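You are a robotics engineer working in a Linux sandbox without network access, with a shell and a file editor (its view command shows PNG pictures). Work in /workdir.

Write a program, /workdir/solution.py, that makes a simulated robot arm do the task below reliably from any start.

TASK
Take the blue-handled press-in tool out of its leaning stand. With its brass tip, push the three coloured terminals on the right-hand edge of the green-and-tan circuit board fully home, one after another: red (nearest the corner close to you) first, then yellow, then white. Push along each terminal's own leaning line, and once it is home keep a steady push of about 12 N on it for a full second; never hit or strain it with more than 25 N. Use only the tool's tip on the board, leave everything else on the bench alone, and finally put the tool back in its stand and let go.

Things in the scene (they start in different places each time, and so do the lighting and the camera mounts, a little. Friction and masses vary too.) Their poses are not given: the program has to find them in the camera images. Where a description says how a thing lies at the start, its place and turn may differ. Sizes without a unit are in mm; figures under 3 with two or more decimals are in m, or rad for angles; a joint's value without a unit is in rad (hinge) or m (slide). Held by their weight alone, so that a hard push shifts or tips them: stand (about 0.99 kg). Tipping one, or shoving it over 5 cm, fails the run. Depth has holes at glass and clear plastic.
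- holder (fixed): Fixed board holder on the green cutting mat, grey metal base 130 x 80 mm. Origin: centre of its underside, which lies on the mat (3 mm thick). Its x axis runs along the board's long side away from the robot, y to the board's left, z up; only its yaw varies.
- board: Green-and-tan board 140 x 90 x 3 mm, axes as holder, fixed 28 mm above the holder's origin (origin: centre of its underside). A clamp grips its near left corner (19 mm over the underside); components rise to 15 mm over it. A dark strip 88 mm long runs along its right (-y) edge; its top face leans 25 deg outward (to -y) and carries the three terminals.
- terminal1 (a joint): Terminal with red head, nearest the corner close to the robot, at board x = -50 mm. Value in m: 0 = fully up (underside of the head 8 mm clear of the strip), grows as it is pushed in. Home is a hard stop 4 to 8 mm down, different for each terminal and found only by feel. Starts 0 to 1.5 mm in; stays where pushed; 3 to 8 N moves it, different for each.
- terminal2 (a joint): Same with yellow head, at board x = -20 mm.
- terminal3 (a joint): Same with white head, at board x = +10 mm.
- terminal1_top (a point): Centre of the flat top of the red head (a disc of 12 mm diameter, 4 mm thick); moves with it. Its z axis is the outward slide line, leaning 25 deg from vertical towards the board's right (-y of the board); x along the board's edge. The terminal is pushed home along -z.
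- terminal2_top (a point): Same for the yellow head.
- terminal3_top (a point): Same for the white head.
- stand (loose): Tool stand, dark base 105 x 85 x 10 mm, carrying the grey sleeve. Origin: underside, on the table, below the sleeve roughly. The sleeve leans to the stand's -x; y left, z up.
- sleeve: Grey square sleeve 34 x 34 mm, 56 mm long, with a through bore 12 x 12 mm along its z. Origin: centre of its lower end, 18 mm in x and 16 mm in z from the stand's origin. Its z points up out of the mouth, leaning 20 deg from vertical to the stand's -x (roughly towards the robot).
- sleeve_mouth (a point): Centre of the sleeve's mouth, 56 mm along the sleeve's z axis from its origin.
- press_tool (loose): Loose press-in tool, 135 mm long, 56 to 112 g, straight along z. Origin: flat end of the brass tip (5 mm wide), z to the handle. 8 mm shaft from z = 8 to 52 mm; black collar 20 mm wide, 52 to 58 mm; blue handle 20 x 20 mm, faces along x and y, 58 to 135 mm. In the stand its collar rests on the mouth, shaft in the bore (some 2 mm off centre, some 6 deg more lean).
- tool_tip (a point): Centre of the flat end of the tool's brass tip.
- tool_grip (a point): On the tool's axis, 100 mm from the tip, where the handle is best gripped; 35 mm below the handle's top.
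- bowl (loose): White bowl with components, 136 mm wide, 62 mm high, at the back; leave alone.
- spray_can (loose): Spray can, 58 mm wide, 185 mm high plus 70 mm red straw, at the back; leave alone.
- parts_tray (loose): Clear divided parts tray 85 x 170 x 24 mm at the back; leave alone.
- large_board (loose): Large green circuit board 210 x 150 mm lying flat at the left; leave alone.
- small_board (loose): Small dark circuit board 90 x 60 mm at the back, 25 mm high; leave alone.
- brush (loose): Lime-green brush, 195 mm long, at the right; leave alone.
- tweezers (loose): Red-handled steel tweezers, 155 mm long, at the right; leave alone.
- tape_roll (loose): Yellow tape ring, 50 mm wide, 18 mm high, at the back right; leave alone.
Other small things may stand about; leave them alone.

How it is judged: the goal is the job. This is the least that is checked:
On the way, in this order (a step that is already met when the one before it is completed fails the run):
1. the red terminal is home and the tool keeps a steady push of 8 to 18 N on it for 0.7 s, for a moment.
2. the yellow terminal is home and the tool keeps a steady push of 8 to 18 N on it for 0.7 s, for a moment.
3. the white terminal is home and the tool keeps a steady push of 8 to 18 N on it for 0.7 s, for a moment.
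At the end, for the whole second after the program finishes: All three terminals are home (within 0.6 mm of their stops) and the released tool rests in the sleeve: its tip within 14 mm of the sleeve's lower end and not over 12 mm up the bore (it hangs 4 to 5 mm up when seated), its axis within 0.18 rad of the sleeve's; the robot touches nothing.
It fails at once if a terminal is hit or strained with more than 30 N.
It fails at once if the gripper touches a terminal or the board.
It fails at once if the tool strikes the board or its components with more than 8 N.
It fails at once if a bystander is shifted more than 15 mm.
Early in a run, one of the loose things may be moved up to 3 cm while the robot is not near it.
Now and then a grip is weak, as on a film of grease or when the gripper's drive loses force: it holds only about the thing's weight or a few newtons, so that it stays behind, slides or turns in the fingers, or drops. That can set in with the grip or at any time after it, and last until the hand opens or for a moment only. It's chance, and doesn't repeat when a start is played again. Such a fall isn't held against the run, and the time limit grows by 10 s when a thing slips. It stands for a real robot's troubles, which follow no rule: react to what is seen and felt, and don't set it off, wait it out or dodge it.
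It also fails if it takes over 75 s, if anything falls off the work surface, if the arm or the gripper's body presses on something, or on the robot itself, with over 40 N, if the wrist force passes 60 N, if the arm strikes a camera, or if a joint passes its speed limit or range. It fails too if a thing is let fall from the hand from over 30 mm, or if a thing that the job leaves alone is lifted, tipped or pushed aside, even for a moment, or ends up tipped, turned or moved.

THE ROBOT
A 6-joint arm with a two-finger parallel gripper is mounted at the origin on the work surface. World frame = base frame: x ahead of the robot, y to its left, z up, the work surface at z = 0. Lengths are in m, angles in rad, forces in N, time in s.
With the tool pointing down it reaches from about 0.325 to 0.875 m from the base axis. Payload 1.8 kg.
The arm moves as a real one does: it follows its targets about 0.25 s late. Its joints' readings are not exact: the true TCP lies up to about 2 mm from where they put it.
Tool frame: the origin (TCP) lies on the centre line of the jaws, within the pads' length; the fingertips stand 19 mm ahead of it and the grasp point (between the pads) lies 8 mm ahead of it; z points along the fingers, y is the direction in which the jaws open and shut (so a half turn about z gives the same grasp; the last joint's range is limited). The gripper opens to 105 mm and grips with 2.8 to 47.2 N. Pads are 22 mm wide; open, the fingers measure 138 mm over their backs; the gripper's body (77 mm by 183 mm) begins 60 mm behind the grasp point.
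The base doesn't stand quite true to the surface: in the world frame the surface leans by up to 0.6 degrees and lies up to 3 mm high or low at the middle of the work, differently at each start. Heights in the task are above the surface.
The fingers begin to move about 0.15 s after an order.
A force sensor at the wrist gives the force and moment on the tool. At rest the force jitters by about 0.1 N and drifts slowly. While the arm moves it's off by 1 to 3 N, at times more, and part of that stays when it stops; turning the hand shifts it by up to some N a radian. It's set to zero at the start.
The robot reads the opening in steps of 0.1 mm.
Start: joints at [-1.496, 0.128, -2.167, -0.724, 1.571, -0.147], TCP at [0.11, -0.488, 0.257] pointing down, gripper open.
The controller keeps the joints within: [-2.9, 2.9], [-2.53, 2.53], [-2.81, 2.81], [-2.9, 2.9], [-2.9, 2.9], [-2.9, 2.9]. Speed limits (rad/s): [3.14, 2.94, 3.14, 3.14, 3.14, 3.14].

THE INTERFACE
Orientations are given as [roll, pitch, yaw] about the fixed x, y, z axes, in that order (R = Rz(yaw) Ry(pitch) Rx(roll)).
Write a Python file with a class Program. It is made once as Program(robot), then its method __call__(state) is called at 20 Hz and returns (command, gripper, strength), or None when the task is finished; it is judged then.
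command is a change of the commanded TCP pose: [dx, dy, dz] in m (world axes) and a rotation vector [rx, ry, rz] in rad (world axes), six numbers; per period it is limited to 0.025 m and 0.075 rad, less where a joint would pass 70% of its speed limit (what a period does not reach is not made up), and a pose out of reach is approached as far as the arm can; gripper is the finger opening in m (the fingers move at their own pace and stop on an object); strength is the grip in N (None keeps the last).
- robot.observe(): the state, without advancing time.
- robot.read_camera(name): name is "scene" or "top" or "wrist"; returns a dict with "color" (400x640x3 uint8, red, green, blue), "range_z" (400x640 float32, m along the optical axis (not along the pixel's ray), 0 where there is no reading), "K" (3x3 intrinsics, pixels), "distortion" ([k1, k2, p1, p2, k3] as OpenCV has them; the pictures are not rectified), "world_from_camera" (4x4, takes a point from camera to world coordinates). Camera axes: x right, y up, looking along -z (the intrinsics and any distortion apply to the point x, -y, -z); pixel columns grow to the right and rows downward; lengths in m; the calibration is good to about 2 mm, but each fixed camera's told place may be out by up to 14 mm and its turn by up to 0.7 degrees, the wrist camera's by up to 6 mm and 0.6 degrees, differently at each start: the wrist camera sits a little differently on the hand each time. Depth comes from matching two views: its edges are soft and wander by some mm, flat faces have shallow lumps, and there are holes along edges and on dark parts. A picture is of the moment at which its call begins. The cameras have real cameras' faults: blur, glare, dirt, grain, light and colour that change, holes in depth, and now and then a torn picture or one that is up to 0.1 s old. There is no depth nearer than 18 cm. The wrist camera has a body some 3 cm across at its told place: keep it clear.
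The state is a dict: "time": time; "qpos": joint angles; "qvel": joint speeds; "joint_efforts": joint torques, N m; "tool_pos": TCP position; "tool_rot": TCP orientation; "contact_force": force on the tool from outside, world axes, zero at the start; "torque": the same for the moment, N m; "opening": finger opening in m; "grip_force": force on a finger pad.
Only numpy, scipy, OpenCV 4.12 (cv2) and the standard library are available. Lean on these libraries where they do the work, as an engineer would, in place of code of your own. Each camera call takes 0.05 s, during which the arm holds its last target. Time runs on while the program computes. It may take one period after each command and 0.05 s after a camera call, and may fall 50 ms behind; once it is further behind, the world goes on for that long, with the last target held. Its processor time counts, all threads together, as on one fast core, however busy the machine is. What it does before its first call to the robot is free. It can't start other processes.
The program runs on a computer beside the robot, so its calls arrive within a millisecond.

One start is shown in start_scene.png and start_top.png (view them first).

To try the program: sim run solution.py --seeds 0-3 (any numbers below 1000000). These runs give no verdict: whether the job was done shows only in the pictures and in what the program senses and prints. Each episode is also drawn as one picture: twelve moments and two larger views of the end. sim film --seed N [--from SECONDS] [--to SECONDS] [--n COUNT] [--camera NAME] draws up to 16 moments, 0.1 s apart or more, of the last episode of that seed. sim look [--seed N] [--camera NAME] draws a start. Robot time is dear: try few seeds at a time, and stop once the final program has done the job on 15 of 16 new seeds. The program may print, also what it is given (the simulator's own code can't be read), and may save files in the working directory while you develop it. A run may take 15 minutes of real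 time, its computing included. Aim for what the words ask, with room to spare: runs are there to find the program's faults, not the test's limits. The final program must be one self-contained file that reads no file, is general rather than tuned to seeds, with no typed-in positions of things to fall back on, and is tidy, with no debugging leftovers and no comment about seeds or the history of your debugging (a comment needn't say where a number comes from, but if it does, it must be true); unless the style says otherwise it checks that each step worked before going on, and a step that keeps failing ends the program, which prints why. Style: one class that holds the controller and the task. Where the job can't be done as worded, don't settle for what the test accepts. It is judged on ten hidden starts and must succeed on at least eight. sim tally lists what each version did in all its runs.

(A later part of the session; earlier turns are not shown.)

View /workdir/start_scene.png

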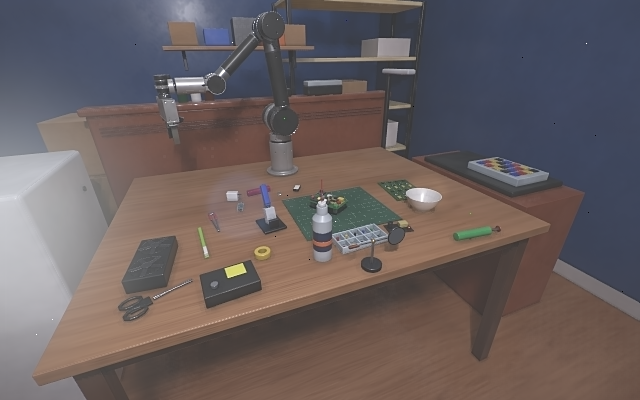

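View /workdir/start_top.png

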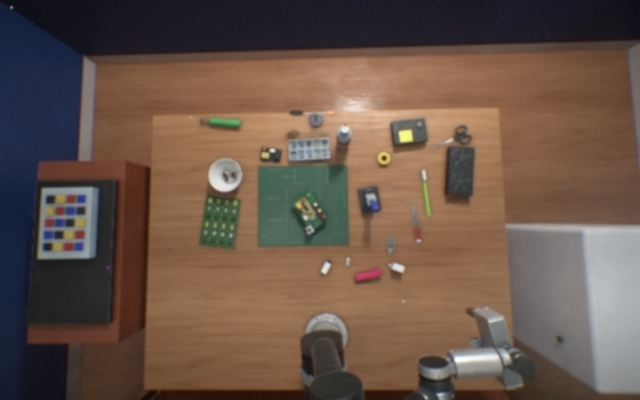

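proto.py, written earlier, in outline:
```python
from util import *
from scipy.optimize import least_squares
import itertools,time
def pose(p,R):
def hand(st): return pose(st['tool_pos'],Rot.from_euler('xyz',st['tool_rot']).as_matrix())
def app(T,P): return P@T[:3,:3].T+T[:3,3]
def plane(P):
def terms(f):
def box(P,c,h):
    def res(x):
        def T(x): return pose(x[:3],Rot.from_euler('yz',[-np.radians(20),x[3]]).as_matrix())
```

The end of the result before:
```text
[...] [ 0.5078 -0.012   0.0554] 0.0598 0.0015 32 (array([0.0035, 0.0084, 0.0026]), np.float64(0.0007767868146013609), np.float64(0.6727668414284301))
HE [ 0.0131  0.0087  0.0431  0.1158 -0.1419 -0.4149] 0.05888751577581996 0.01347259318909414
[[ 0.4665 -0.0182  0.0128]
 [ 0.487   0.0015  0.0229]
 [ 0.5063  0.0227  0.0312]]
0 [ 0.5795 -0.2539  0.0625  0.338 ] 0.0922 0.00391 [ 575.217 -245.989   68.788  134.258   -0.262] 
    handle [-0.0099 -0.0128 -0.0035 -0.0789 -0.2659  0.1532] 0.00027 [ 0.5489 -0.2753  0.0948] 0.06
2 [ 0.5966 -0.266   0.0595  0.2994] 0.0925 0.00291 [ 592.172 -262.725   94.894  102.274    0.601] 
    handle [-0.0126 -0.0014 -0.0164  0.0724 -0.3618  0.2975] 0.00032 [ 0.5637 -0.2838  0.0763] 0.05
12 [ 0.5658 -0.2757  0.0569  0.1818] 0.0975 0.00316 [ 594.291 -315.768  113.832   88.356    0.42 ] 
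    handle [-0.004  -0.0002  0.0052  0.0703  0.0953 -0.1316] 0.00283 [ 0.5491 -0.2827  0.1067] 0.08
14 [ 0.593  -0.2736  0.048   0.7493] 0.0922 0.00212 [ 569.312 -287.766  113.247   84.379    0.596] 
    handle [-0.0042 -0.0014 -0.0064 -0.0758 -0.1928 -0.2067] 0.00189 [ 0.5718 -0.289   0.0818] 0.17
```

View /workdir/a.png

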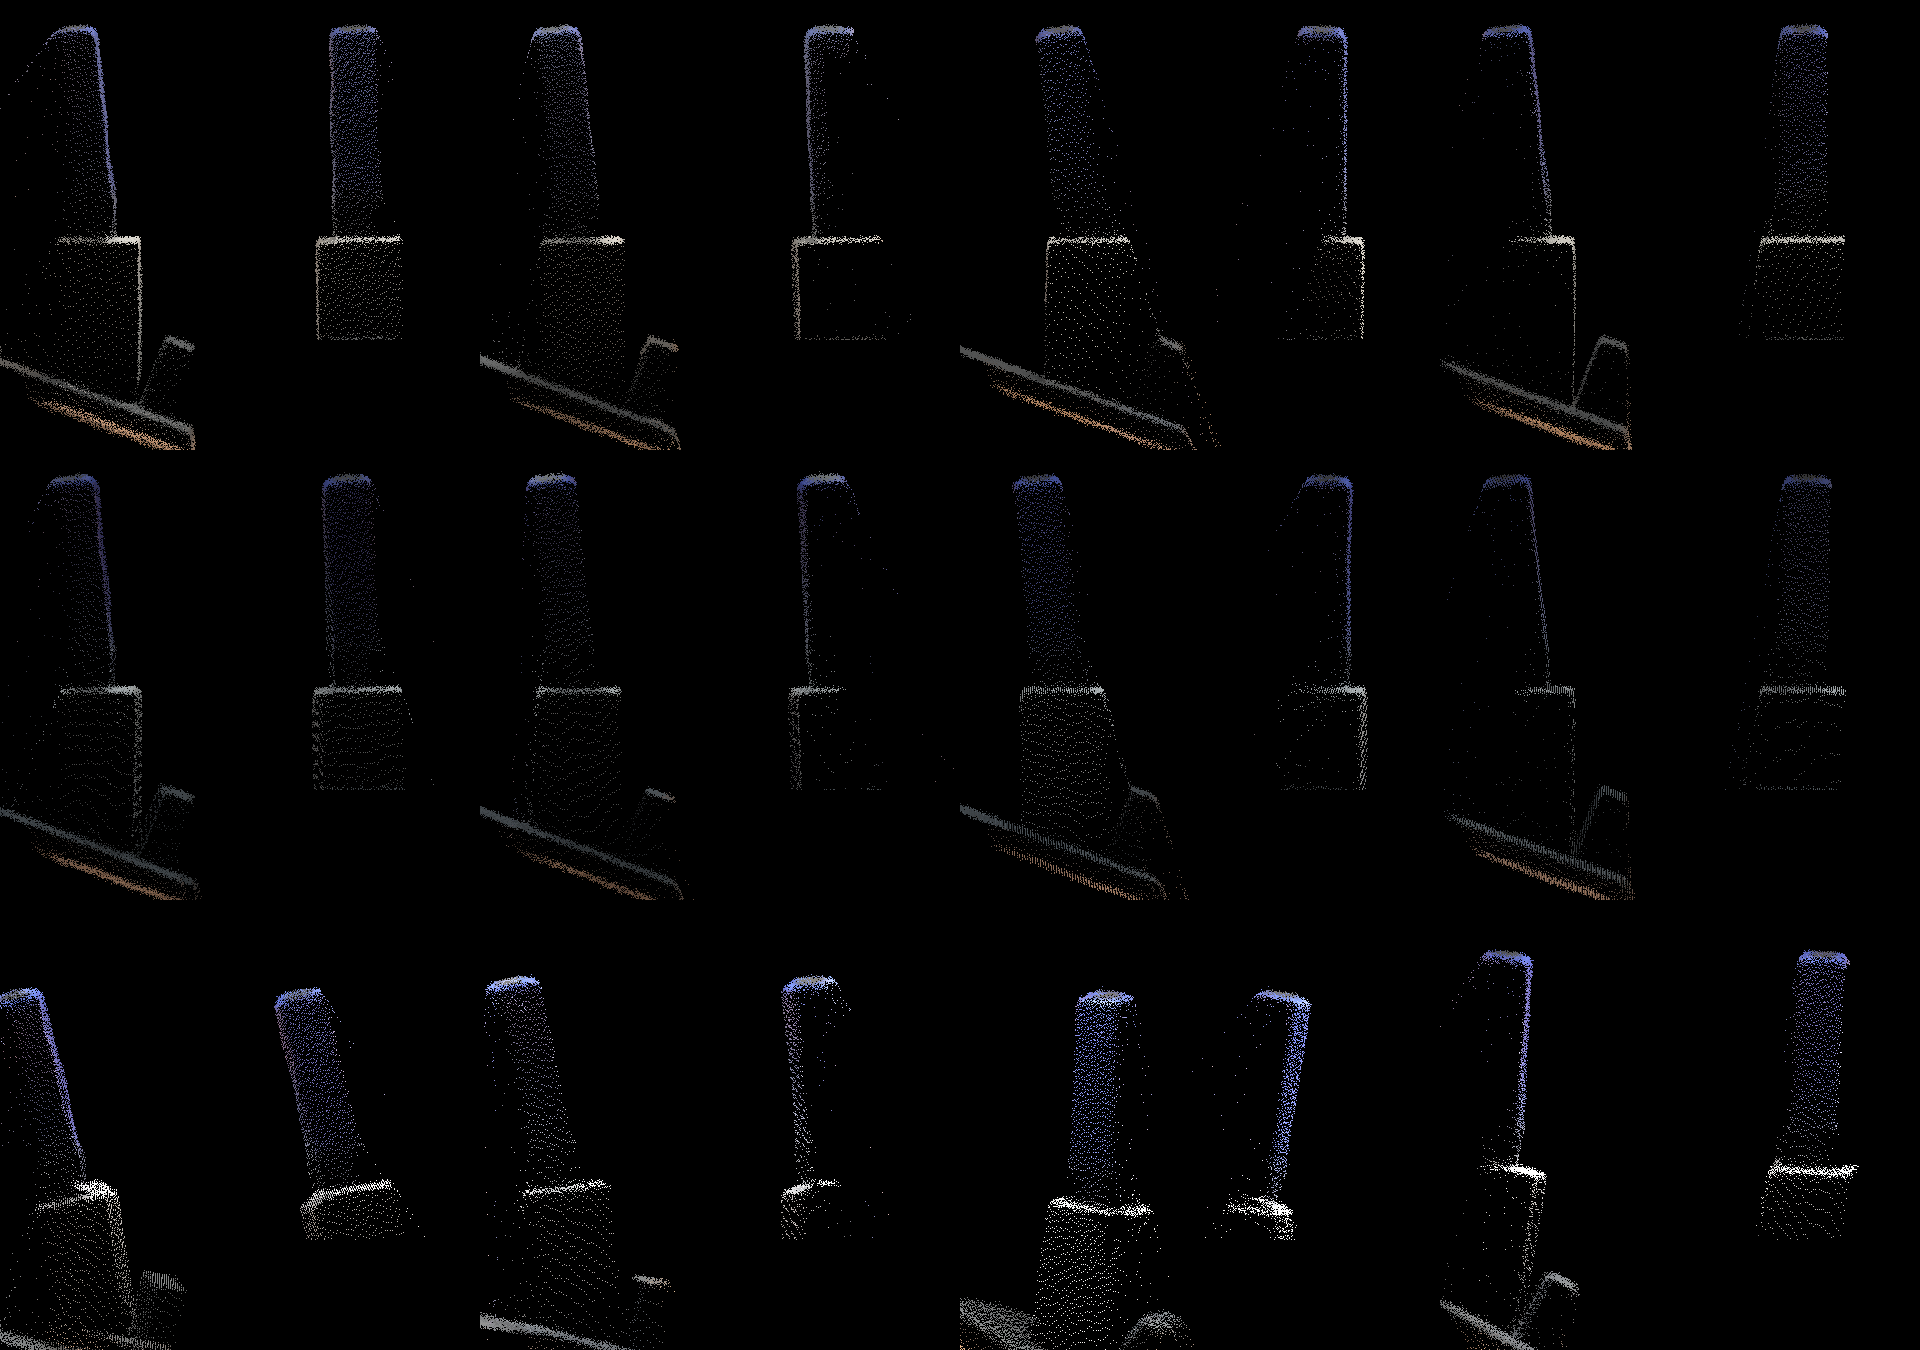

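```bash
cd /workdir; cat > p3.py <<'E'
from proto import *
from scipy.signal import lfilter
d=pickle.load(open(sorted(glob.glob('data/p2*'))[2],'rb'))
L=d['log'][:56];t=np.array([l[0]['time'] for l in L]);m=np.array([l[0]['tool_pos'][0] for l in L]);c=np.array([l[1][0] for l in L])
print(np.c_[t,c,m][np.r_[0:10,34:56]])
for fn in sorted(glob.glob('data/p2*')):
    d=pickle.load(open(fn,'rb'));v=d['views']
    L=[];H=[]
    for i in (4,6,9,10):
        f=v[i];t=terms(f);H.append(hand(f['st']));L.append(app(inv(H[-1]),t[1]))
    def res(x):
        E=pose(x[:3],Rot.from_rotvec(x[3:]).as_matrix());W=np.array([app(h@E,l) for h,l in zip(H,L)])
        return np.r_[(W-W.mean(0)).ravel(),x[3:]*.03]
    s=least_squares(res,np.zeros(6));print('HE',s.x,abs(s.fun).max(),s.fun.std())
    E=pose(s.x[:3],Rot.from_rotvec(s.x[3:]).as_matrix());print(app(H[0]@E,L[0]).mean(0))
    for i in (0,1,2,12,14,15):
        f=v[i];h=hand(f['st']);P=app(h@E@inv(h),cloud(f));ok=f['range_z']>0
        col=f['color'].astype(int);blue=ok&(col[...,2]>1.3*col[...,0])&(col[...,2]>1.3*col[...,1])&(P[...,2]>.07)
        B=P[blue];cen=np.median(B,0);A=P[ok];A=A[np.linalg.norm(A-cen,axis=1)<.11]
        top=np.percentile(B[:,2],98);Hh=A[A[:,2]>top-.06][::2]
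        T0=pose(np.median(Hh[Hh[:,2]>top-.008],0),Rot.from_euler('y',-.45).as_matrix())
        def T2(x): return T0@pose(x[:3],Rot.from_rotvec(x[3:]).as_matrix())
        s2=least_squares(lambda x:box(app(inv(T2(x)),Hh),[0,0,-.0415],[.008,.008,.0395])-.002,np.zeros(6),loss='soft_l1',f_scale=.0007,x_scale=[.001]*3+[.03]*3)
        Tt=T2(s2.x);ax=Tt[:3,2];m0=app(Tt,np.array([.002,0,-.084]));yaw=np.arctan2(-ax[1],-ax[0])
        def T(x): return pose(x[:3],Rot.from_euler('yz',[-np.radians(20),x[3]]).as_matrix())
        l=app(inv(T(np.r_[m0,yaw])),A);S=A[(l[:,2]<.003)&(l[:,2]>-.035)&(abs(l[:,:2]).max(1)<.024)]
        s=least_squares(lambda x:box(app(inv(T(x)),S),[0,0,-.028],[.017,.017,.028]),np.r_[m0,yaw],loss='cauchy',f_scale=.001,x_scale=[.001]*3+[.03])
        print(i,'sleeve',s.x,s.x[:3]-m0,len(S),np.median(abs(s.fun)).round(5),'tool',Tt[:3,3],Rot.from_matrix(Tt[:3,:3]).as_euler('XYZ'),np.median(abs(s2.fun)).round(5))
E
python3 p3.py
```

```text
[[0.     0.1108 0.11  ]
 [0.2    0.1133 0.11  ]
 [0.25   0.1173 0.11  ]
 [0.3    0.1228 0.11  ]
 [0.35   0.1296 0.11  ]
 [0.4    0.1377 0.1102]
 [0.45   0.147  0.1119]
 [0.5    0.1574 0.1152]
 [0.55   0.1689 0.1202]
 [0.6    0.1812 0.1265]
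 [1.85   0.5329 0.474 ]
 [1.9    0.5383 0.4859]
 [1.95   0.5424 0.497 ]
 [2.     0.5448 0.507 ]
 [2.05   0.5457 0.5159]
 [2.1    0.5457 0.5236]
 [2.15   0.5457 0.53  ]
 [2.2    0.5457 0.535 ]
 [2.25   0.5457 0.5387]
 [2.3    0.5457 0.541 ]
 [2.35   0.5457 0.5426]
 [2.4    0.5457 0.5436]
 [2.45   0.5457 0.5443]
 [2.5    0.5457 0.5448]
 [2.55   0.5457 0.5451]
 [2.6    0.5457 0.5453]
 [2.65   0.5457 0.5454]
 [2.7    0.5457 0.5455]
 [2.75   0.5457 0.5455]
 [2.8    0.5447 0.5456]
 [2.95   0.542  0.5457]
 [3.     0.538  0.5457]]
HE [ 0.0054 -0.0017 -0.0006  0.0037 -0.0036 -0.0033] 0.0004627997237000997 0.00019786060992922218
[0.4971 0.0497 0.0528]
0 sleeve [ 0.5421 -0.2144  0.0657 -0.3023] [ 0.0001 -0.0001 -0.0006] 1485 0.00032 tool [ 0.5049 -0.2035  0.1409] [-0.1357 -0.4354 -0.3326] 0.00039
1 sleeve [ 0.5423 -0.2145  0.0657 -0.2892] [ 0.0005 -0.0002 -0.0005] 1494 0.00034 tool [ 0.5053 -0.2035  0.1411] [-0.1352 -0.4257 -0.3278] 0.00041
2 sleeve [ 0.5417 -0.2147  0.0657 -0.2839] [-0.0003  0.0001 -0.0007] 1035 0.00042 tool [ 0.5049 -0.2039  0.141 ] [-0.1372 -0.4348 -0.3458] 0.00038
12 sleeve [ 0.5424 -0.2155  0.0662 -0.2903] [-0.0002  0.     -0.0006] 716 0.00041 tool [ 0.5049 -0.2048  0.1411] [-0.1347 -0.4437 -0.3741] 0.00035
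14 sleeve [ 0.5418 -0.2155  0.0658 -0.273 ] [ 0.0001 -0.0009 -0.0004] 819 0.0004 tool [ 0.5046 -0.2046  0.1409] [-0.1235 -0.4348 -0.3463] 0.00041
15 sleeve [ 0.5416 -0.2156  0.0657 -0.298 ] [-0.0001 -0.0013 -0.0006] 821 0.0004 tool [ 0.5043 -0.2046  0.1409] [-0.1207 -0.4394 -0.331 ] 0.00038
HE [ 0.0027  0.0035  0.0009 -0.0004  0.0077  0.0019] 0.0005375707412616643 0.00021994565808696655
[0.5656 0.1306 0.0527]
0 sleeve [ 0.4371 -0.2802  0.0689 -0.0594] [ 0.0001 -0.0001 -0.0008] 1377 0.00037 tool [ 0.3983 -0.2777  0.1443] [-0.0307 -0.4546 -0.0623] 0.00037
1 sleeve [ 0.4374 -0.2801  0.069  -0.0657] [ 0.0008 -0.0002 -0.0006] 1391 0.0004 tool [ 0.3982 -0.2775  0.1443] [-0.0306 -0.4507 -0.0671] 0.00033
2 sleeve [ 0.4374 -0.2805  0.0694 -0.0513] [ 0.0009  0.0006 -0.0004] 755 0.00038 tool [ 0.398  -0.2773  0.1444] [-0.0498 -0.4512 -0.0612] 0.00035
12 sleeve [ 0.4367 -0.2803  0.0689 -0.0735] [-0.0006 -0.0001 -0.0009] 941 0.00039 tool [ 0.3989 -0.2786  0.1446] [-0.0195 -0.4514 -0.0515] 0.0004
14 sleeve [ 0.4369 -0.2807  0.069  -0.0508] [ 0.0001 -0.0001 -0.0009] 723 0.00043 tool [ 0.3979 -0.2786  0.1443] [-0.0253 -0.4574 -0.0502] 0.00032
15 sleeve [ 0.437  -0.2803  0.069  -0.0594] [ 0.0001  0.     -0.0008] 729 0.00044 tool [ 0.3977 -0.2786  0.1441] [-0.0217 -0.4611 -0.045 ] 0.00034
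HE [ 0.0039 -0.0024  0.0012 -0.0055  0.0021 -0.0009] 0.0006753431433299262 0.00026346389567573613
[ 0.5045 -0.009   0.0568]
0 sleeve [ 0.5681 -0.2864  0.0699  0.1638] [ 0.0002  0.0009 -0.0003] 1387 0.00036 tool [ 0.5292 -0.2939  0.1446] [ 0.083  -0.4553  0.1789] 0.00033
1 sleeve [ 0.568  -0.2867  0.0698  0.157 ] [ 0.0002  0.0008 -0.0005] 1386 0.00035 tool [ 0.5291 -0.2939  0.1446] [ 0.0803 -0.4544  0.1569] 0.00032
2 sleeve [ 0.5684 -0.2871  0.0701  0.1464] [ 0.0011  0.0005 -0.0002] 591 0.00034 tool [ 0.5284 -0.2942  0.1445] [ 0.0831 -0.4587  0.1648] 0.00035
12 sleeve [ 0.5669 -0.2863  0.0698  0.1145] [0.0011 0.0008 0.0004] 1024 0.00044 tool [ 0.5297 -0.2938  0.145 ] [ 0.0829 -0.4201  0.1927] 0.00038
14 sleeve [ 0.5681 -0.287   0.07    0.1528] [ 0.0005  0.0004 -0.0004] 905 0.00041 tool [ 0.5294 -0.2945  0.145 ] [ 0.0902 -0.4477  0.1927] 0.00037
15 sleeve [ 0.5681 -0.2873  0.07    0.1745] [ 0.0008 -0.0004 -0.0002] 889 0.00046 tool [ 0.5296 -0.2947  0.1449] [ 0.0994 -0.4401  0.1778] 0.00037
```

```bash
cd /workdir; cat > solution.py <<'E'
"""Press three terminals home with the press-in tool, then put the tool back in its stand."""
import itertools

import cv2
import numpy as np
from numpy.linalg import inv, norm
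from scipy.optimize import least_squares
from scipy.spatial.transform import Rotation

PERIOD = 0.05
UP = np.array([0.0, 0.0, 1.0])

GRASP_POINT = np.array([0.0, 0.0, 0.008])
JAWS_WIDE, JAWS_AJAR = 0.105, 0.05
GRIP_FORCE = 45.0

TOOL_LENGTH, TOOL_GRIP, TOOL_COLLAR = 0.135, 0.100, 0.052
SLEEVE_LEAN = np.radians(20)
TERMINAL_LEAN = np.radians(25)
TERMINAL_RADIUS, TERMINAL_PITCH = 0.006, 0.030
PUSH = 12.0


def pose(position, rotation=np.eye(3)):
    T = np.eye(4)
    T[:3, :3], T[:3, 3] = rotation, position
    return T


def euler(axes, *angles):
    """Rotation matrix of turns about fixed axes, in the order given."""
    return Rotation.from_euler(axes, angles).as_matrix().reshape(3, 3)


def nudge(x):
    """Pose of a shift x[:3] and a rotation vector x[3:]."""
    return pose(x[:3], Rotation.from_rotvec(x[3:]).as_matrix())


def difference(to, start):
    """Shift and rotation vector, in world axes, from one pose to another."""
    turn = Rotation.from_matrix(to[:3, :3] @ start[:3, :3].T)
    return np.r_[to[:3, 3] - start[:3, 3], turn.as_rotvec()]


def shifted(T, shift):
    return pose(T[:3, 3] + shift, T[:3, :3])


def apply(T, points):
    return np.asarray(points) @ T[:3, :3].T + T[:3, 3]


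def hand_rotation(yaw, tilt=0.0):
    """Fingers down, camera side towards `yaw`; a positive tilt leans the hand that way."""
    return euler("xyz", np.pi, tilt, yaw)


def solid_distance(*excess):
    """Signed distance to a box or cylinder, from how far points exceed each of its sizes."""
    q = np.stack(excess, -1)
    return norm(np.maximum(q, 0), axis=-1) + np.minimum(q.max(-1), 0)


def tool_distance(points):
    x, y, z = points.T
    radius = np.hypot(x, y)
    return np.min([solid_distance(radius - 0.0025, abs(z - 0.004) - 0.004),
                   solid_distance(radius - 0.004, abs(z - 0.030) - 0.022),
                   solid_distance(radius - 0.010, abs(z - 0.055) - 0.003),
                   solid_distance(abs(x) - 0.008, abs(y) - 0.008, abs(z - 0.0965) - 0.0365) - 0.002],
                  axis=0)


def sleeve_distance(points):
    x, y, z = points.T
    return solid_distance(abs(x) - 0.017, abs(y) - 0.017, abs(z + 0.028) - 0.028)


def thin(points, count):
    return points[::len(points) // count + 1]


def is_blue(color):
    red, green, blue = np.moveaxis(color.astype(np.float32), -1, 0)
    return blue > 1.25 * np.maximum(red, green) + 5


class Program:
    def __init__(self, robot):
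        cv2.setNumThreads(1)
        self.robot = robot
        self.state = robot.observe()
        self.goal = self.hand()
        self.sent = self.hand()
        self.trim = np.zeros(3)
        self.jaws = JAWS_WIDE
        self.mount_fix = np.eye(4)
        self.rays = {}
        self.pressed = 0
        self.steps = self.task()

    def __call__(self, state):
        self.state = state
        try:
            return next(self.steps, None)
        except RuntimeError as reason:
            print(f"Stopped at {state['time']:.1f} s: {reason}")
            return None

    # ---------------------------------------------------------------- task

    def task(self):
        board, handle = self.insist(self.see_bench, "the board and the tool")
        yield from self.survey_terminals(board)
        yield from self.take_from_stand(handle)
        for i in range(3):
            yield from self.press(i)
        yield from self.put_back()

    def survey_terminals(self, board):
        yaw = np.arctan2(board[1, 0], board[0, 0])
        middle = apply(board, [-0.020, -0.037, 0.051])
        hands, sightings = [], []
        outward = Rotation.from_rotvec(board[:3, 0] * TERMINAL_LEAN).as_matrix()
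        for R in (hand_rotation(yaw - np.pi / 2), outward @ hand_rotation(yaw - np.pi / 4),
                  hand_rotation(yaw)):
            view = pose(middle - R @ [0.03, -0.01, 0.095], R)
            yield from self.move(view, over=None if hands else self.goal[2, 3])
            yield from self.wait(0.45)
            tops = self.insist(lambda: self.see_terminals(middle, board[:3, 0]), "the terminals")
            middle = tops[1]
            hands.append(self.hand())
            sightings.append(apply(inv(self.hand()), tops))

        def placed(x):
            return np.array([apply(H @ nudge(x), seen) for H, seen in zip(hands, sightings)])

        fit = least_squares(lambda x: np.r_[(placed(x) - placed(x).mean(0)).ravel(),
                                            0.08 * x[:3], 0.05 * x[3:]], np.zeros(6))
        self.mount_fix = nudge(fit.x)
        self.terminals = placed(fit.x).mean(0)
        row = self.terminals[2] - self.terminals[0]
        self.inward = np.arctan2(row[1], row[0]) + np.pi / 2
        print('HE', fit.x, abs(fit.fun).max(), self.terminals, apply(inv(board), self.terminals[1]))

    def take_from_stand(self, handle):
        R = hand_rotation(0.0)
        view = pose(handle - R @ [0.02, -0.01, 0.1], R)
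        self.jaws = JAWS_WIDE
        yield from self.move(view, over=view[2, 3])
        yield from self.wait(0.45)
        tool, self.mouth = self.insist(lambda: self.see_stand(handle), "the tool in its stand")
        print('tool', handle, apply(tool, TOOL_GRIP * UP), difference(inv(self.mouth) @ tool, np.eye(4)))
        self.held = pose(GRASP_POINT, euler("xy", np.pi, TERMINAL_LEAN)) @ pose(-TOOL_GRIP * UP)
        grasp = tool @ inv(self.held)
        self.jaws = JAWS_AJAR
        yield from self.move(grasp, over=view[2, 3])
        yield from self.settle()
        self.jaws = 0.0
        yield from self.wait(1.0)
        print('grip', self.state['opening'], self.state['grip_force'])
        out = apply(self.mouth, 0.025 * UP) - tool[:3, 3]
        yield from self.move(shifted(grasp, out), speed=0.08)
        yield from self.wait(0.4)
        self.held = self.insist(lambda: self.see_held(self.mouth[2, 3] + 0.012), "the held tool")

    def press(self, index):
        line = euler("yz", -TERMINAL_LEAN, self.inward)
        axis, top = line[:, 2], self.terminals[index]
        hover = pose(top + 0.008 * axis, line)
        yield from self.move(hover @ inv(self.held), over=None if index else self.goal[2, 3] + 0.02)
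        yield from self.settle()
        self.held = self.insist(lambda: self.see_held(top[2] + 0.0045), "the held tool")
        yield from self.move(pose(top + 0.003 * axis, line) @ inv(self.held))
        yield from self.settle()
        zero = self.state["contact_force"].copy()
        steady = 0
        for _ in range(160):
            force = (self.state["contact_force"] - zero) @ axis
            depth = (top - apply(self.hand(), self.held[:3, 3])) @ axis
            steady = steady + 1 if abs(force - PUSH) < 1.5 else 0
            if steady > 24 or depth > 0.015:
                break
            self.goal = shifted(self.goal, -axis * PERIOD * np.clip(0.0005 * (PUSH - force), -0.01, 0.005))
            yield self.command()
        print('pressed', index, force, depth, self.state['time'])
        self.look("wrist")
        yield from self.move(hover @ inv(self.held))

    def put_back(self):
        def at(height):
            return self.mouth @ pose(height * UP) @ inv(self.held)

        yield from self.move(at(0.02), over=at(0.04)[2, 3])
        yield from self.settle()
        self.held = self.insist(lambda: self.see_held(self.mouth[2, 3] + 0.01), "the held tool")
        yield from self.move(at(0.004))
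        yield from self.move(at(-0.012), speed=0.015)
        yield from self.move(at(0.0015 - TOOL_COLLAR), speed=0.04)
        yield from self.wait(0.3)
        self.jaws = JAWS_AJAR
        yield from self.wait(0.6)
        self.jaws = JAWS_WIDE
        handle = apply(self.mouth, 0.048 * UP)
        R = hand_rotation(0.0)
        view = pose(handle - R @ [0.02, -0.01, 0.1], R)
        yield from self.move(view, over=view[2, 3])
        yield from self.wait(0.45)
        tool, mouth = self.insist(lambda: self.see_stand(handle), "the tool in its stand")
        print('end', difference(inv(mouth) @ tool, np.eye(4)), difference(mouth, self.mouth))

    # ---------------------------------------------------------------- motion

    def hand(self):
        return pose(self.state["tool_pos"], euler("xyz", *self.state["tool_rot"]))

    def command(self):
        target = shifted(self.goal, self.trim)
        change, self.sent = difference(target, self.sent), target
        return change, self.jaws, GRIP_FORCE

    def wait(self, seconds):
        for _ in range(round(seconds / PERIOD)):
            yield self.command()

    def move(self, end, speed=0.25, over=None):
        start = self.goal
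        turn = difference(end, start)[3:]
        a, d = start[:3, 3], end[:3, 3]
        b, c = (2 * a + d) / 3, (a + 2 * d) / 3
        if over is not None:
            b, c = np.r_[a[:2], over], np.r_[d[:2], over]

        def path(u):
            return (1 - u) ** 3 * a + 3 * u * (1 - u) * ((1 - u) * b + u * c) + u ** 3 * d

        knots = np.linspace(0, 1, 50)
        length = np.r_[0, np.cumsum(norm(np.diff(path(knots[:, None]), axis=0), axis=1) + 1e-9)]
        seconds = max(length[-1] / speed, norm(turn) / 0.9, np.sqrt(length[-1] / 0.2),
                      np.sqrt(norm(turn) / 0.5))
        for t in np.linspace(0, 1, int(seconds / PERIOD) + 2)[1:]:
            share = t * t * (3 - 2 * t)
            self.goal = pose(path(np.interp(share * length[-1], length, knots)),
                             Rotation.from_rotvec(share * turn).as_matrix() @ start[:3, :3])
            yield self.command()

    def settle(self):
        yield from self.wait(0.45)
        self.trim += self.goal[:3, 3] - self.state["tool_pos"]
        yield from self.wait(0.1)

    # ---------------------------------------------------------------- vision

    def insist(self, see, what):
        for _ in range(5):
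            found = see()
            if found is not None:
                return found
        raise RuntimeError(f"cannot make out {what}")

    def look(self, camera):
        self.state = self.robot.observe()
        frame = self.robot.read_camera(camera)
        depth, place = frame["range_z"], frame["world_from_camera"]
        if camera not in self.rays:
            pixels = np.indices(depth.shape, np.float32)[::-1].reshape(2, -1).T
            flat = cv2.undistortPoints(pixels[:, None].copy(), frame["K"], np.array(frame["distortion"]))
            self.rays[camera] = np.c_[flat[:, 0] * [1, -1], -np.ones(len(flat))].reshape(*depth.shape, 3)
        if camera == "wrist":
            place = self.hand() @ self.mount_fix @ inv(self.hand()) @ place
        depth = np.where(depth > 0, depth, np.nan)
        points = cv2.transform(self.rays[camera] * depth[..., None], place[:3])
        return dict(color=frame["color"], depth=depth, points=points, place=place, focal=frame["K"][0, 0])

    def see_bench(self):
        view = self.look("top")
        points = view["points"]
        reach = norm(points[..., :2], axis=-1)
        bench = (points[..., 0] > 0.25) & (reach < 0.85)
        sample = thin(points[bench], 4000)
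        basis = np.c_[sample[:, :2], np.ones(len(sample))]
        plane = np.zeros(3)
        for band in (0.04, 0.015, 0.008, 0.005):
            flat = abs(basis @ plane - sample[:, 2]) < band
            plane = np.linalg.lstsq(basis[flat], sample[flat, 2], rcond=None)[0]
        points[..., 2] -= points[..., :2] @ plane[:2] + plane[2]
        height = points[..., 2]
        tall_blue = bench & is_blue(view["color"]) & (height > 0.07) & (height < 0.16)
        count, labels, stats, _ = cv2.connectedComponentsWithStats(tall_blue.astype(np.uint8))
        if count < 2:
            return None
        handle = np.median(points[labels == 1 + np.argmax(stats[1:, cv2.CC_STAT_AREA])], axis=0)
        handle[2] = 0.112
        raised = bench & (height > 0.02) & (height < 0.065)
        count, labels, stats, _ = cv2.connectedComponentsWithStats(raised.astype(np.uint8), connectivity=4)
        green = view["color"][..., 1] > view["color"][..., 0]
        boards = []
        for label in 1 + np.flatnonzero(stats[1:, cv2.CC_STAT_AREA] > 300):
            blob = labels == label
            spots = points[blob][:, :2]
            _, (long, short), angle = cv2.minAreaRect((1000 * spots).astype(np.float32))
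            if long < short:
                long, short, angle = short, long, angle + 90
            if 125 < long < 175 and 75 < short < 125:
                around = cv2.dilate(blob.astype(np.uint8), np.ones((9, 9))) > blob
                yaw = np.radians((angle + 90) % 180 - 90)
                boards.append((green[around].mean(), pose([*spots.mean(0), 0], euler("z", yaw))))
        return (max(boards, key=lambda b: b[0])[1], handle) if boards else None

    def see_terminals(self, middle, row):
        view = self.look("wrist")
        offset = view["points"] - middle
        near = (norm(offset, axis=-1) < 0.075) & (abs(offset[..., 2]) < 0.015)
        if near.sum() < 200:
            return None
        radius = TERMINAL_RADIUS * view["focal"] / -apply(inv(view["place"]), middle)[2]
        n = int(1.6 * radius) + 1
        span = np.hypot(*np.mgrid[-n:n + 1, -n:n + 1]) / radius
        disc, ring = span < 0.75, (span > 1.2) & (span < 1.55)
        red = view["color"][..., 0].astype(np.float32)
        contrast = cv2.filter2D(np.log(red + 10), -1, disc / disc.sum() - ring / ring.sum())
        peaks = ((contrast == cv2.dilate(contrast, np.ones((n, n)))) & (contrast > 0.12)
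                 & (cv2.blur(near.astype(np.float32), (7, 7)) > 0.4))
        heads = []
        for v, u in np.argwhere(peaks[n:-n, n:-n]):
            patch = np.s_[v:v + 2 * n + 1, u:u + 2 * n + 1]
            face = red[patch] > (np.median(red[patch][disc]) + np.median(red[patch][ring])) / 2
            if face[disc].mean() > 0.9 and face[ring].mean() < 0.15:
                ray = self.rays["wrist"][patch][face & (span < 1.3)].mean(0)
                heads.append((apply(view["place"], ray * np.nanmedian(view["depth"][patch][disc])),
                              np.median(view["color"][patch][disc], axis=0) + 1.0))
        best, least = None, 0.004
        for (a, first), (b, second), (c, third) in itertools.permutations(heads, 3):
            if first[1] / first[0] < second[1] / second[0] and second[2] / second[0] < third[2] / third[0]:
                error = abs(norm(c - a) - 2 * TERMINAL_PITCH) + norm((a + c) / 2 - b)
                if error < least and (c - a) @ row > 0.95 * norm(c - a) and abs(c[2] - a[2]) < 0.004:
                    best, least = np.array([a, b, c]), error
        return best

    def fit(self, distance, points, place, start, scale):
        fit = least_squares(lambda x: distance(apply(inv(place(x)), points)), start,
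                            loss="soft_l1", f_scale=0.0005, x_scale=scale, ftol=1e-4, max_nfev=40)
        return place(fit.x), np.mean(abs(fit.fun) < 0.0015)

    def see_stand(self, handle):
        view = self.look("wrist")
        near = norm(view["points"] - handle, axis=-1) < 0.13
        points = view["points"][near]
        blue = points[is_blue(view["color"][near]) & (points[:, 2] > 0.075)]
        if len(blue) < 100:
            return None
        summit = np.percentile(blue[:, 2], 98)
        upper = points[(points[:, 2] > summit - 0.06) & (norm(points - np.median(blue, axis=0), axis=1) < 0.07)]
        end = pose(np.median(upper[upper[:, 2] > summit - 0.008], axis=0), euler("y", -0.45))
        end, agree = self.fit(lambda p: tool_distance(p + TOOL_LENGTH * UP), thin(upper, 900),
                              lambda x: end @ nudge(x), np.zeros(6), [1, 1, 1, 30, 30, 30])
        tool = end @ pose(-TOOL_LENGTH * UP)

        def place(x):
            return pose(apply(tool, [0.002, 0, TOOL_COLLAR - 0.0015]) + x[:3],
                        euler("yz", -SLEEVE_LEAN, np.arctan2(-tool[1, 2], -tool[0, 2]) + x[3]))

        x, y, z = apply(inv(place(np.zeros(4))), points).T
        sleeve = points[(z < 0.003) & (z > -0.035) & (np.maximum(abs(x), abs(y)) < 0.022)]
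        if len(sleeve) < 150:
            return None
        mouth, sleeve_agree = self.fit(sleeve_distance, thin(sleeve, 1200), place, np.zeros(4), [1, 1, 1, 30])
        print('agree', agree, sleeve_agree, len(upper), len(sleeve))
        return (tool, mouth) if min(agree, sleeve_agree) > 0.75 else None

    def see_held(self, floor):
        points = self.look("wrist")["points"]
        points = apply(inv(self.hand()), points[points[..., 2] > floor])
        points = points[(abs(points[:, 1]) < 0.015) & (norm(points - GRASP_POINT, axis=1) < 0.14)]
        local = apply(inv(self.held), points)
        print('held', len(points), np.percentile(local[np.hypot(*local.T[:2]) < .006, 2], [0, .5, 1, 2]), np.median(abs(tool_distance(local))))
        return self.held
E
cat > wrap.py <<'E'

import pickle as _pk, time as _t
np.set_printoptions(precision=4,suppress=True,linewidth=170)
class _Rob:
    def __init__(s,r): s.r=r; s.frames=[]
    def observe(s): return s.r.observe()
    def read_camera(s,n):
        st=s.r.observe(); f=s.r.read_camera(n); s.frames.append((n,st,f)); return f
_Base=Program
class Program(_Base):
    def __init__(s,r):
        s._r=_Rob(r); s._log=[]; super().__init__(s._r)
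    def _dump(s):
        fn='/workdir/data/r_%d.pkl'%(_t.time()*1000%1e8)
        _pk.dump(dict(frames=s._r.frames,log=s._log,vars={k:v for k,v in vars(s).items() if isinstance(v,(np.ndarray,float,int))}),open(fn,'wb'));print(fn)
    def _alter(s,c): return c
    def __call__(s,st):
        try: c=super().__call__(st)
        except Exception:
            s._dump(); raise
        g=s.steps;names=[]
        while g is not None and hasattr(g,'gi_code'): names.append(g.gi_code.co_name);g=g.gi_yieldfrom
        s._names=names
        s._log.append((st,s.goal.copy(),s.sent.copy(),s.jaws,'/'.join(names[1:])))
        if c is None or (st['time']>73 and not hasattr(s,'_late')): s._late=1; s._dump()
        return c and s._alter(c)
E
cat solution.py wrap.py > dev.py; sim run dev.py --seeds 0-1
```

```text
seed 0: ran (42.65 s)
  peaks (forces smoothed over 0.04 s; joint_speed as a share of its limit): {'wrist_N': 46.64, 'joint_speed': 0.36}
  printed:
    HE [ 0.0038 -0.0013  0.0041 -0.     -0.002  -0.0001] 0.0006177515803654152 [[ 0.4773 -0.0222  0.0526]
     [ 0.5041 -0.0087  0.054 ]
     [ 0.5303  0.0057  0.0534]] [-0.0185 -0.0358  0.054 ]
    agree 0.9740566037735849 0.962378640776699 2543 1647
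    tool [ 0.5461 -0.2854  0.112 ] [ 0.5442 -0.2917  0.1104] [ 0.0034  0.0013 -0.0505  0.0289 -0.1056 -0.0302]
    grip 0.0198 44.64614103380882
    held 743 [0.0003 0.0012 0.0024 0.0034] 0.0007300694033464065
    held 741 [-0.0007  0.0007  0.0014  0.0038] 0.0007016730820879392
    pressed 0 13.378981271535531 0.0058498094010435275 20.45
    held 745 [-0.0029  0.0016  0.0022  0.0036] 0.0006477108278770856
    pressed 1 12.451099902884549 0.005998059597840919 27.55
    held 737 [-0.0013 -0.0003  0.0013  0.0028] 0.0006990928855337168
    pressed 2 12.445286478720767 0.007669843988288841 33.8
    held 733 [-0.0062 -0.0009  0.0024  0.0039] 0.0006937233787395712
    agree 0.9718934911242604 0.9642416769420469 2703 1622
    end [ 0.0034  0.0017 -0.0502  0.0654 -0.1011 -0.4034] [ 0.0276  0.0021 -0.0001 -0.      0.      0.2212]
    /workdir/data/r_16368678.pkl
seed 1: ran (43.51 s, 0.11 s of it while the program computed)
  peaks (forces smoothed over 0.04 s; joint_speed as a share of its limit): {'wrist_N': 48.78, 'joint_speed': 0.37}
  printed:
    HE [ 0.0027  0.0039  0.0027  0.0007  0.0069 -0.0004] 0.0004564972566064307 [[0.5402 0.1145 0.0508]
     [0.5652 0.1311 0.0501]
     [0.5905 0.1472 0.0506]] [-0.0159 -0.0534  0.0501]
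    agree 0.9772182254196643 0.9575530586766542 2500 1602
    tool [ 0.4057 -0.2588  0.112 ] [ 0.4134 -0.2793  0.1112] [ 0.004  -0.0006 -0.0498  0.0021 -0.111  -0.0077]
    grip 0.0198 44.583048228523694
    held 735 [-0.0051 -0.0021 -0.0009  0.0025] 0.0007498549805651565
    held 731 [-0.001  -0.0002  0.0016  0.0027] 0.0006940751827653174
    pressed 0 12.133547604269639 0.006420833865136721 21.05
    held 751 [-0.0004  0.0001  0.0011  0.0037] 0.0007362639196273608
    pressed 1 11.93849828751471 0.004678836166816251 27.95
    held 758 [-0.001  -0.0005  0.0021  0.0034] 0.0006937372884313725
    pressed 2 12.25621262783159 0.007811258130150548 34.2
    held 727 [0.0001 0.0013 0.0021 0.0039] 0.0007378962652163138
    agree 0.9740871613663133 0.9566787003610109 2546 1662
    end [ 0.003   0.0002 -0.0502  0.0448 -0.101  -0.1167] [-0.0016 -0.0004  0.0003 -0.     -0.      0.0207]
    /workdir/data/r_16367782.pkl
seed 0 drawn, picture: /workdir/pics/film_6_0.png
seed 1 drawn, picture: /workdir/pics/film_6_1.png
2 run
```

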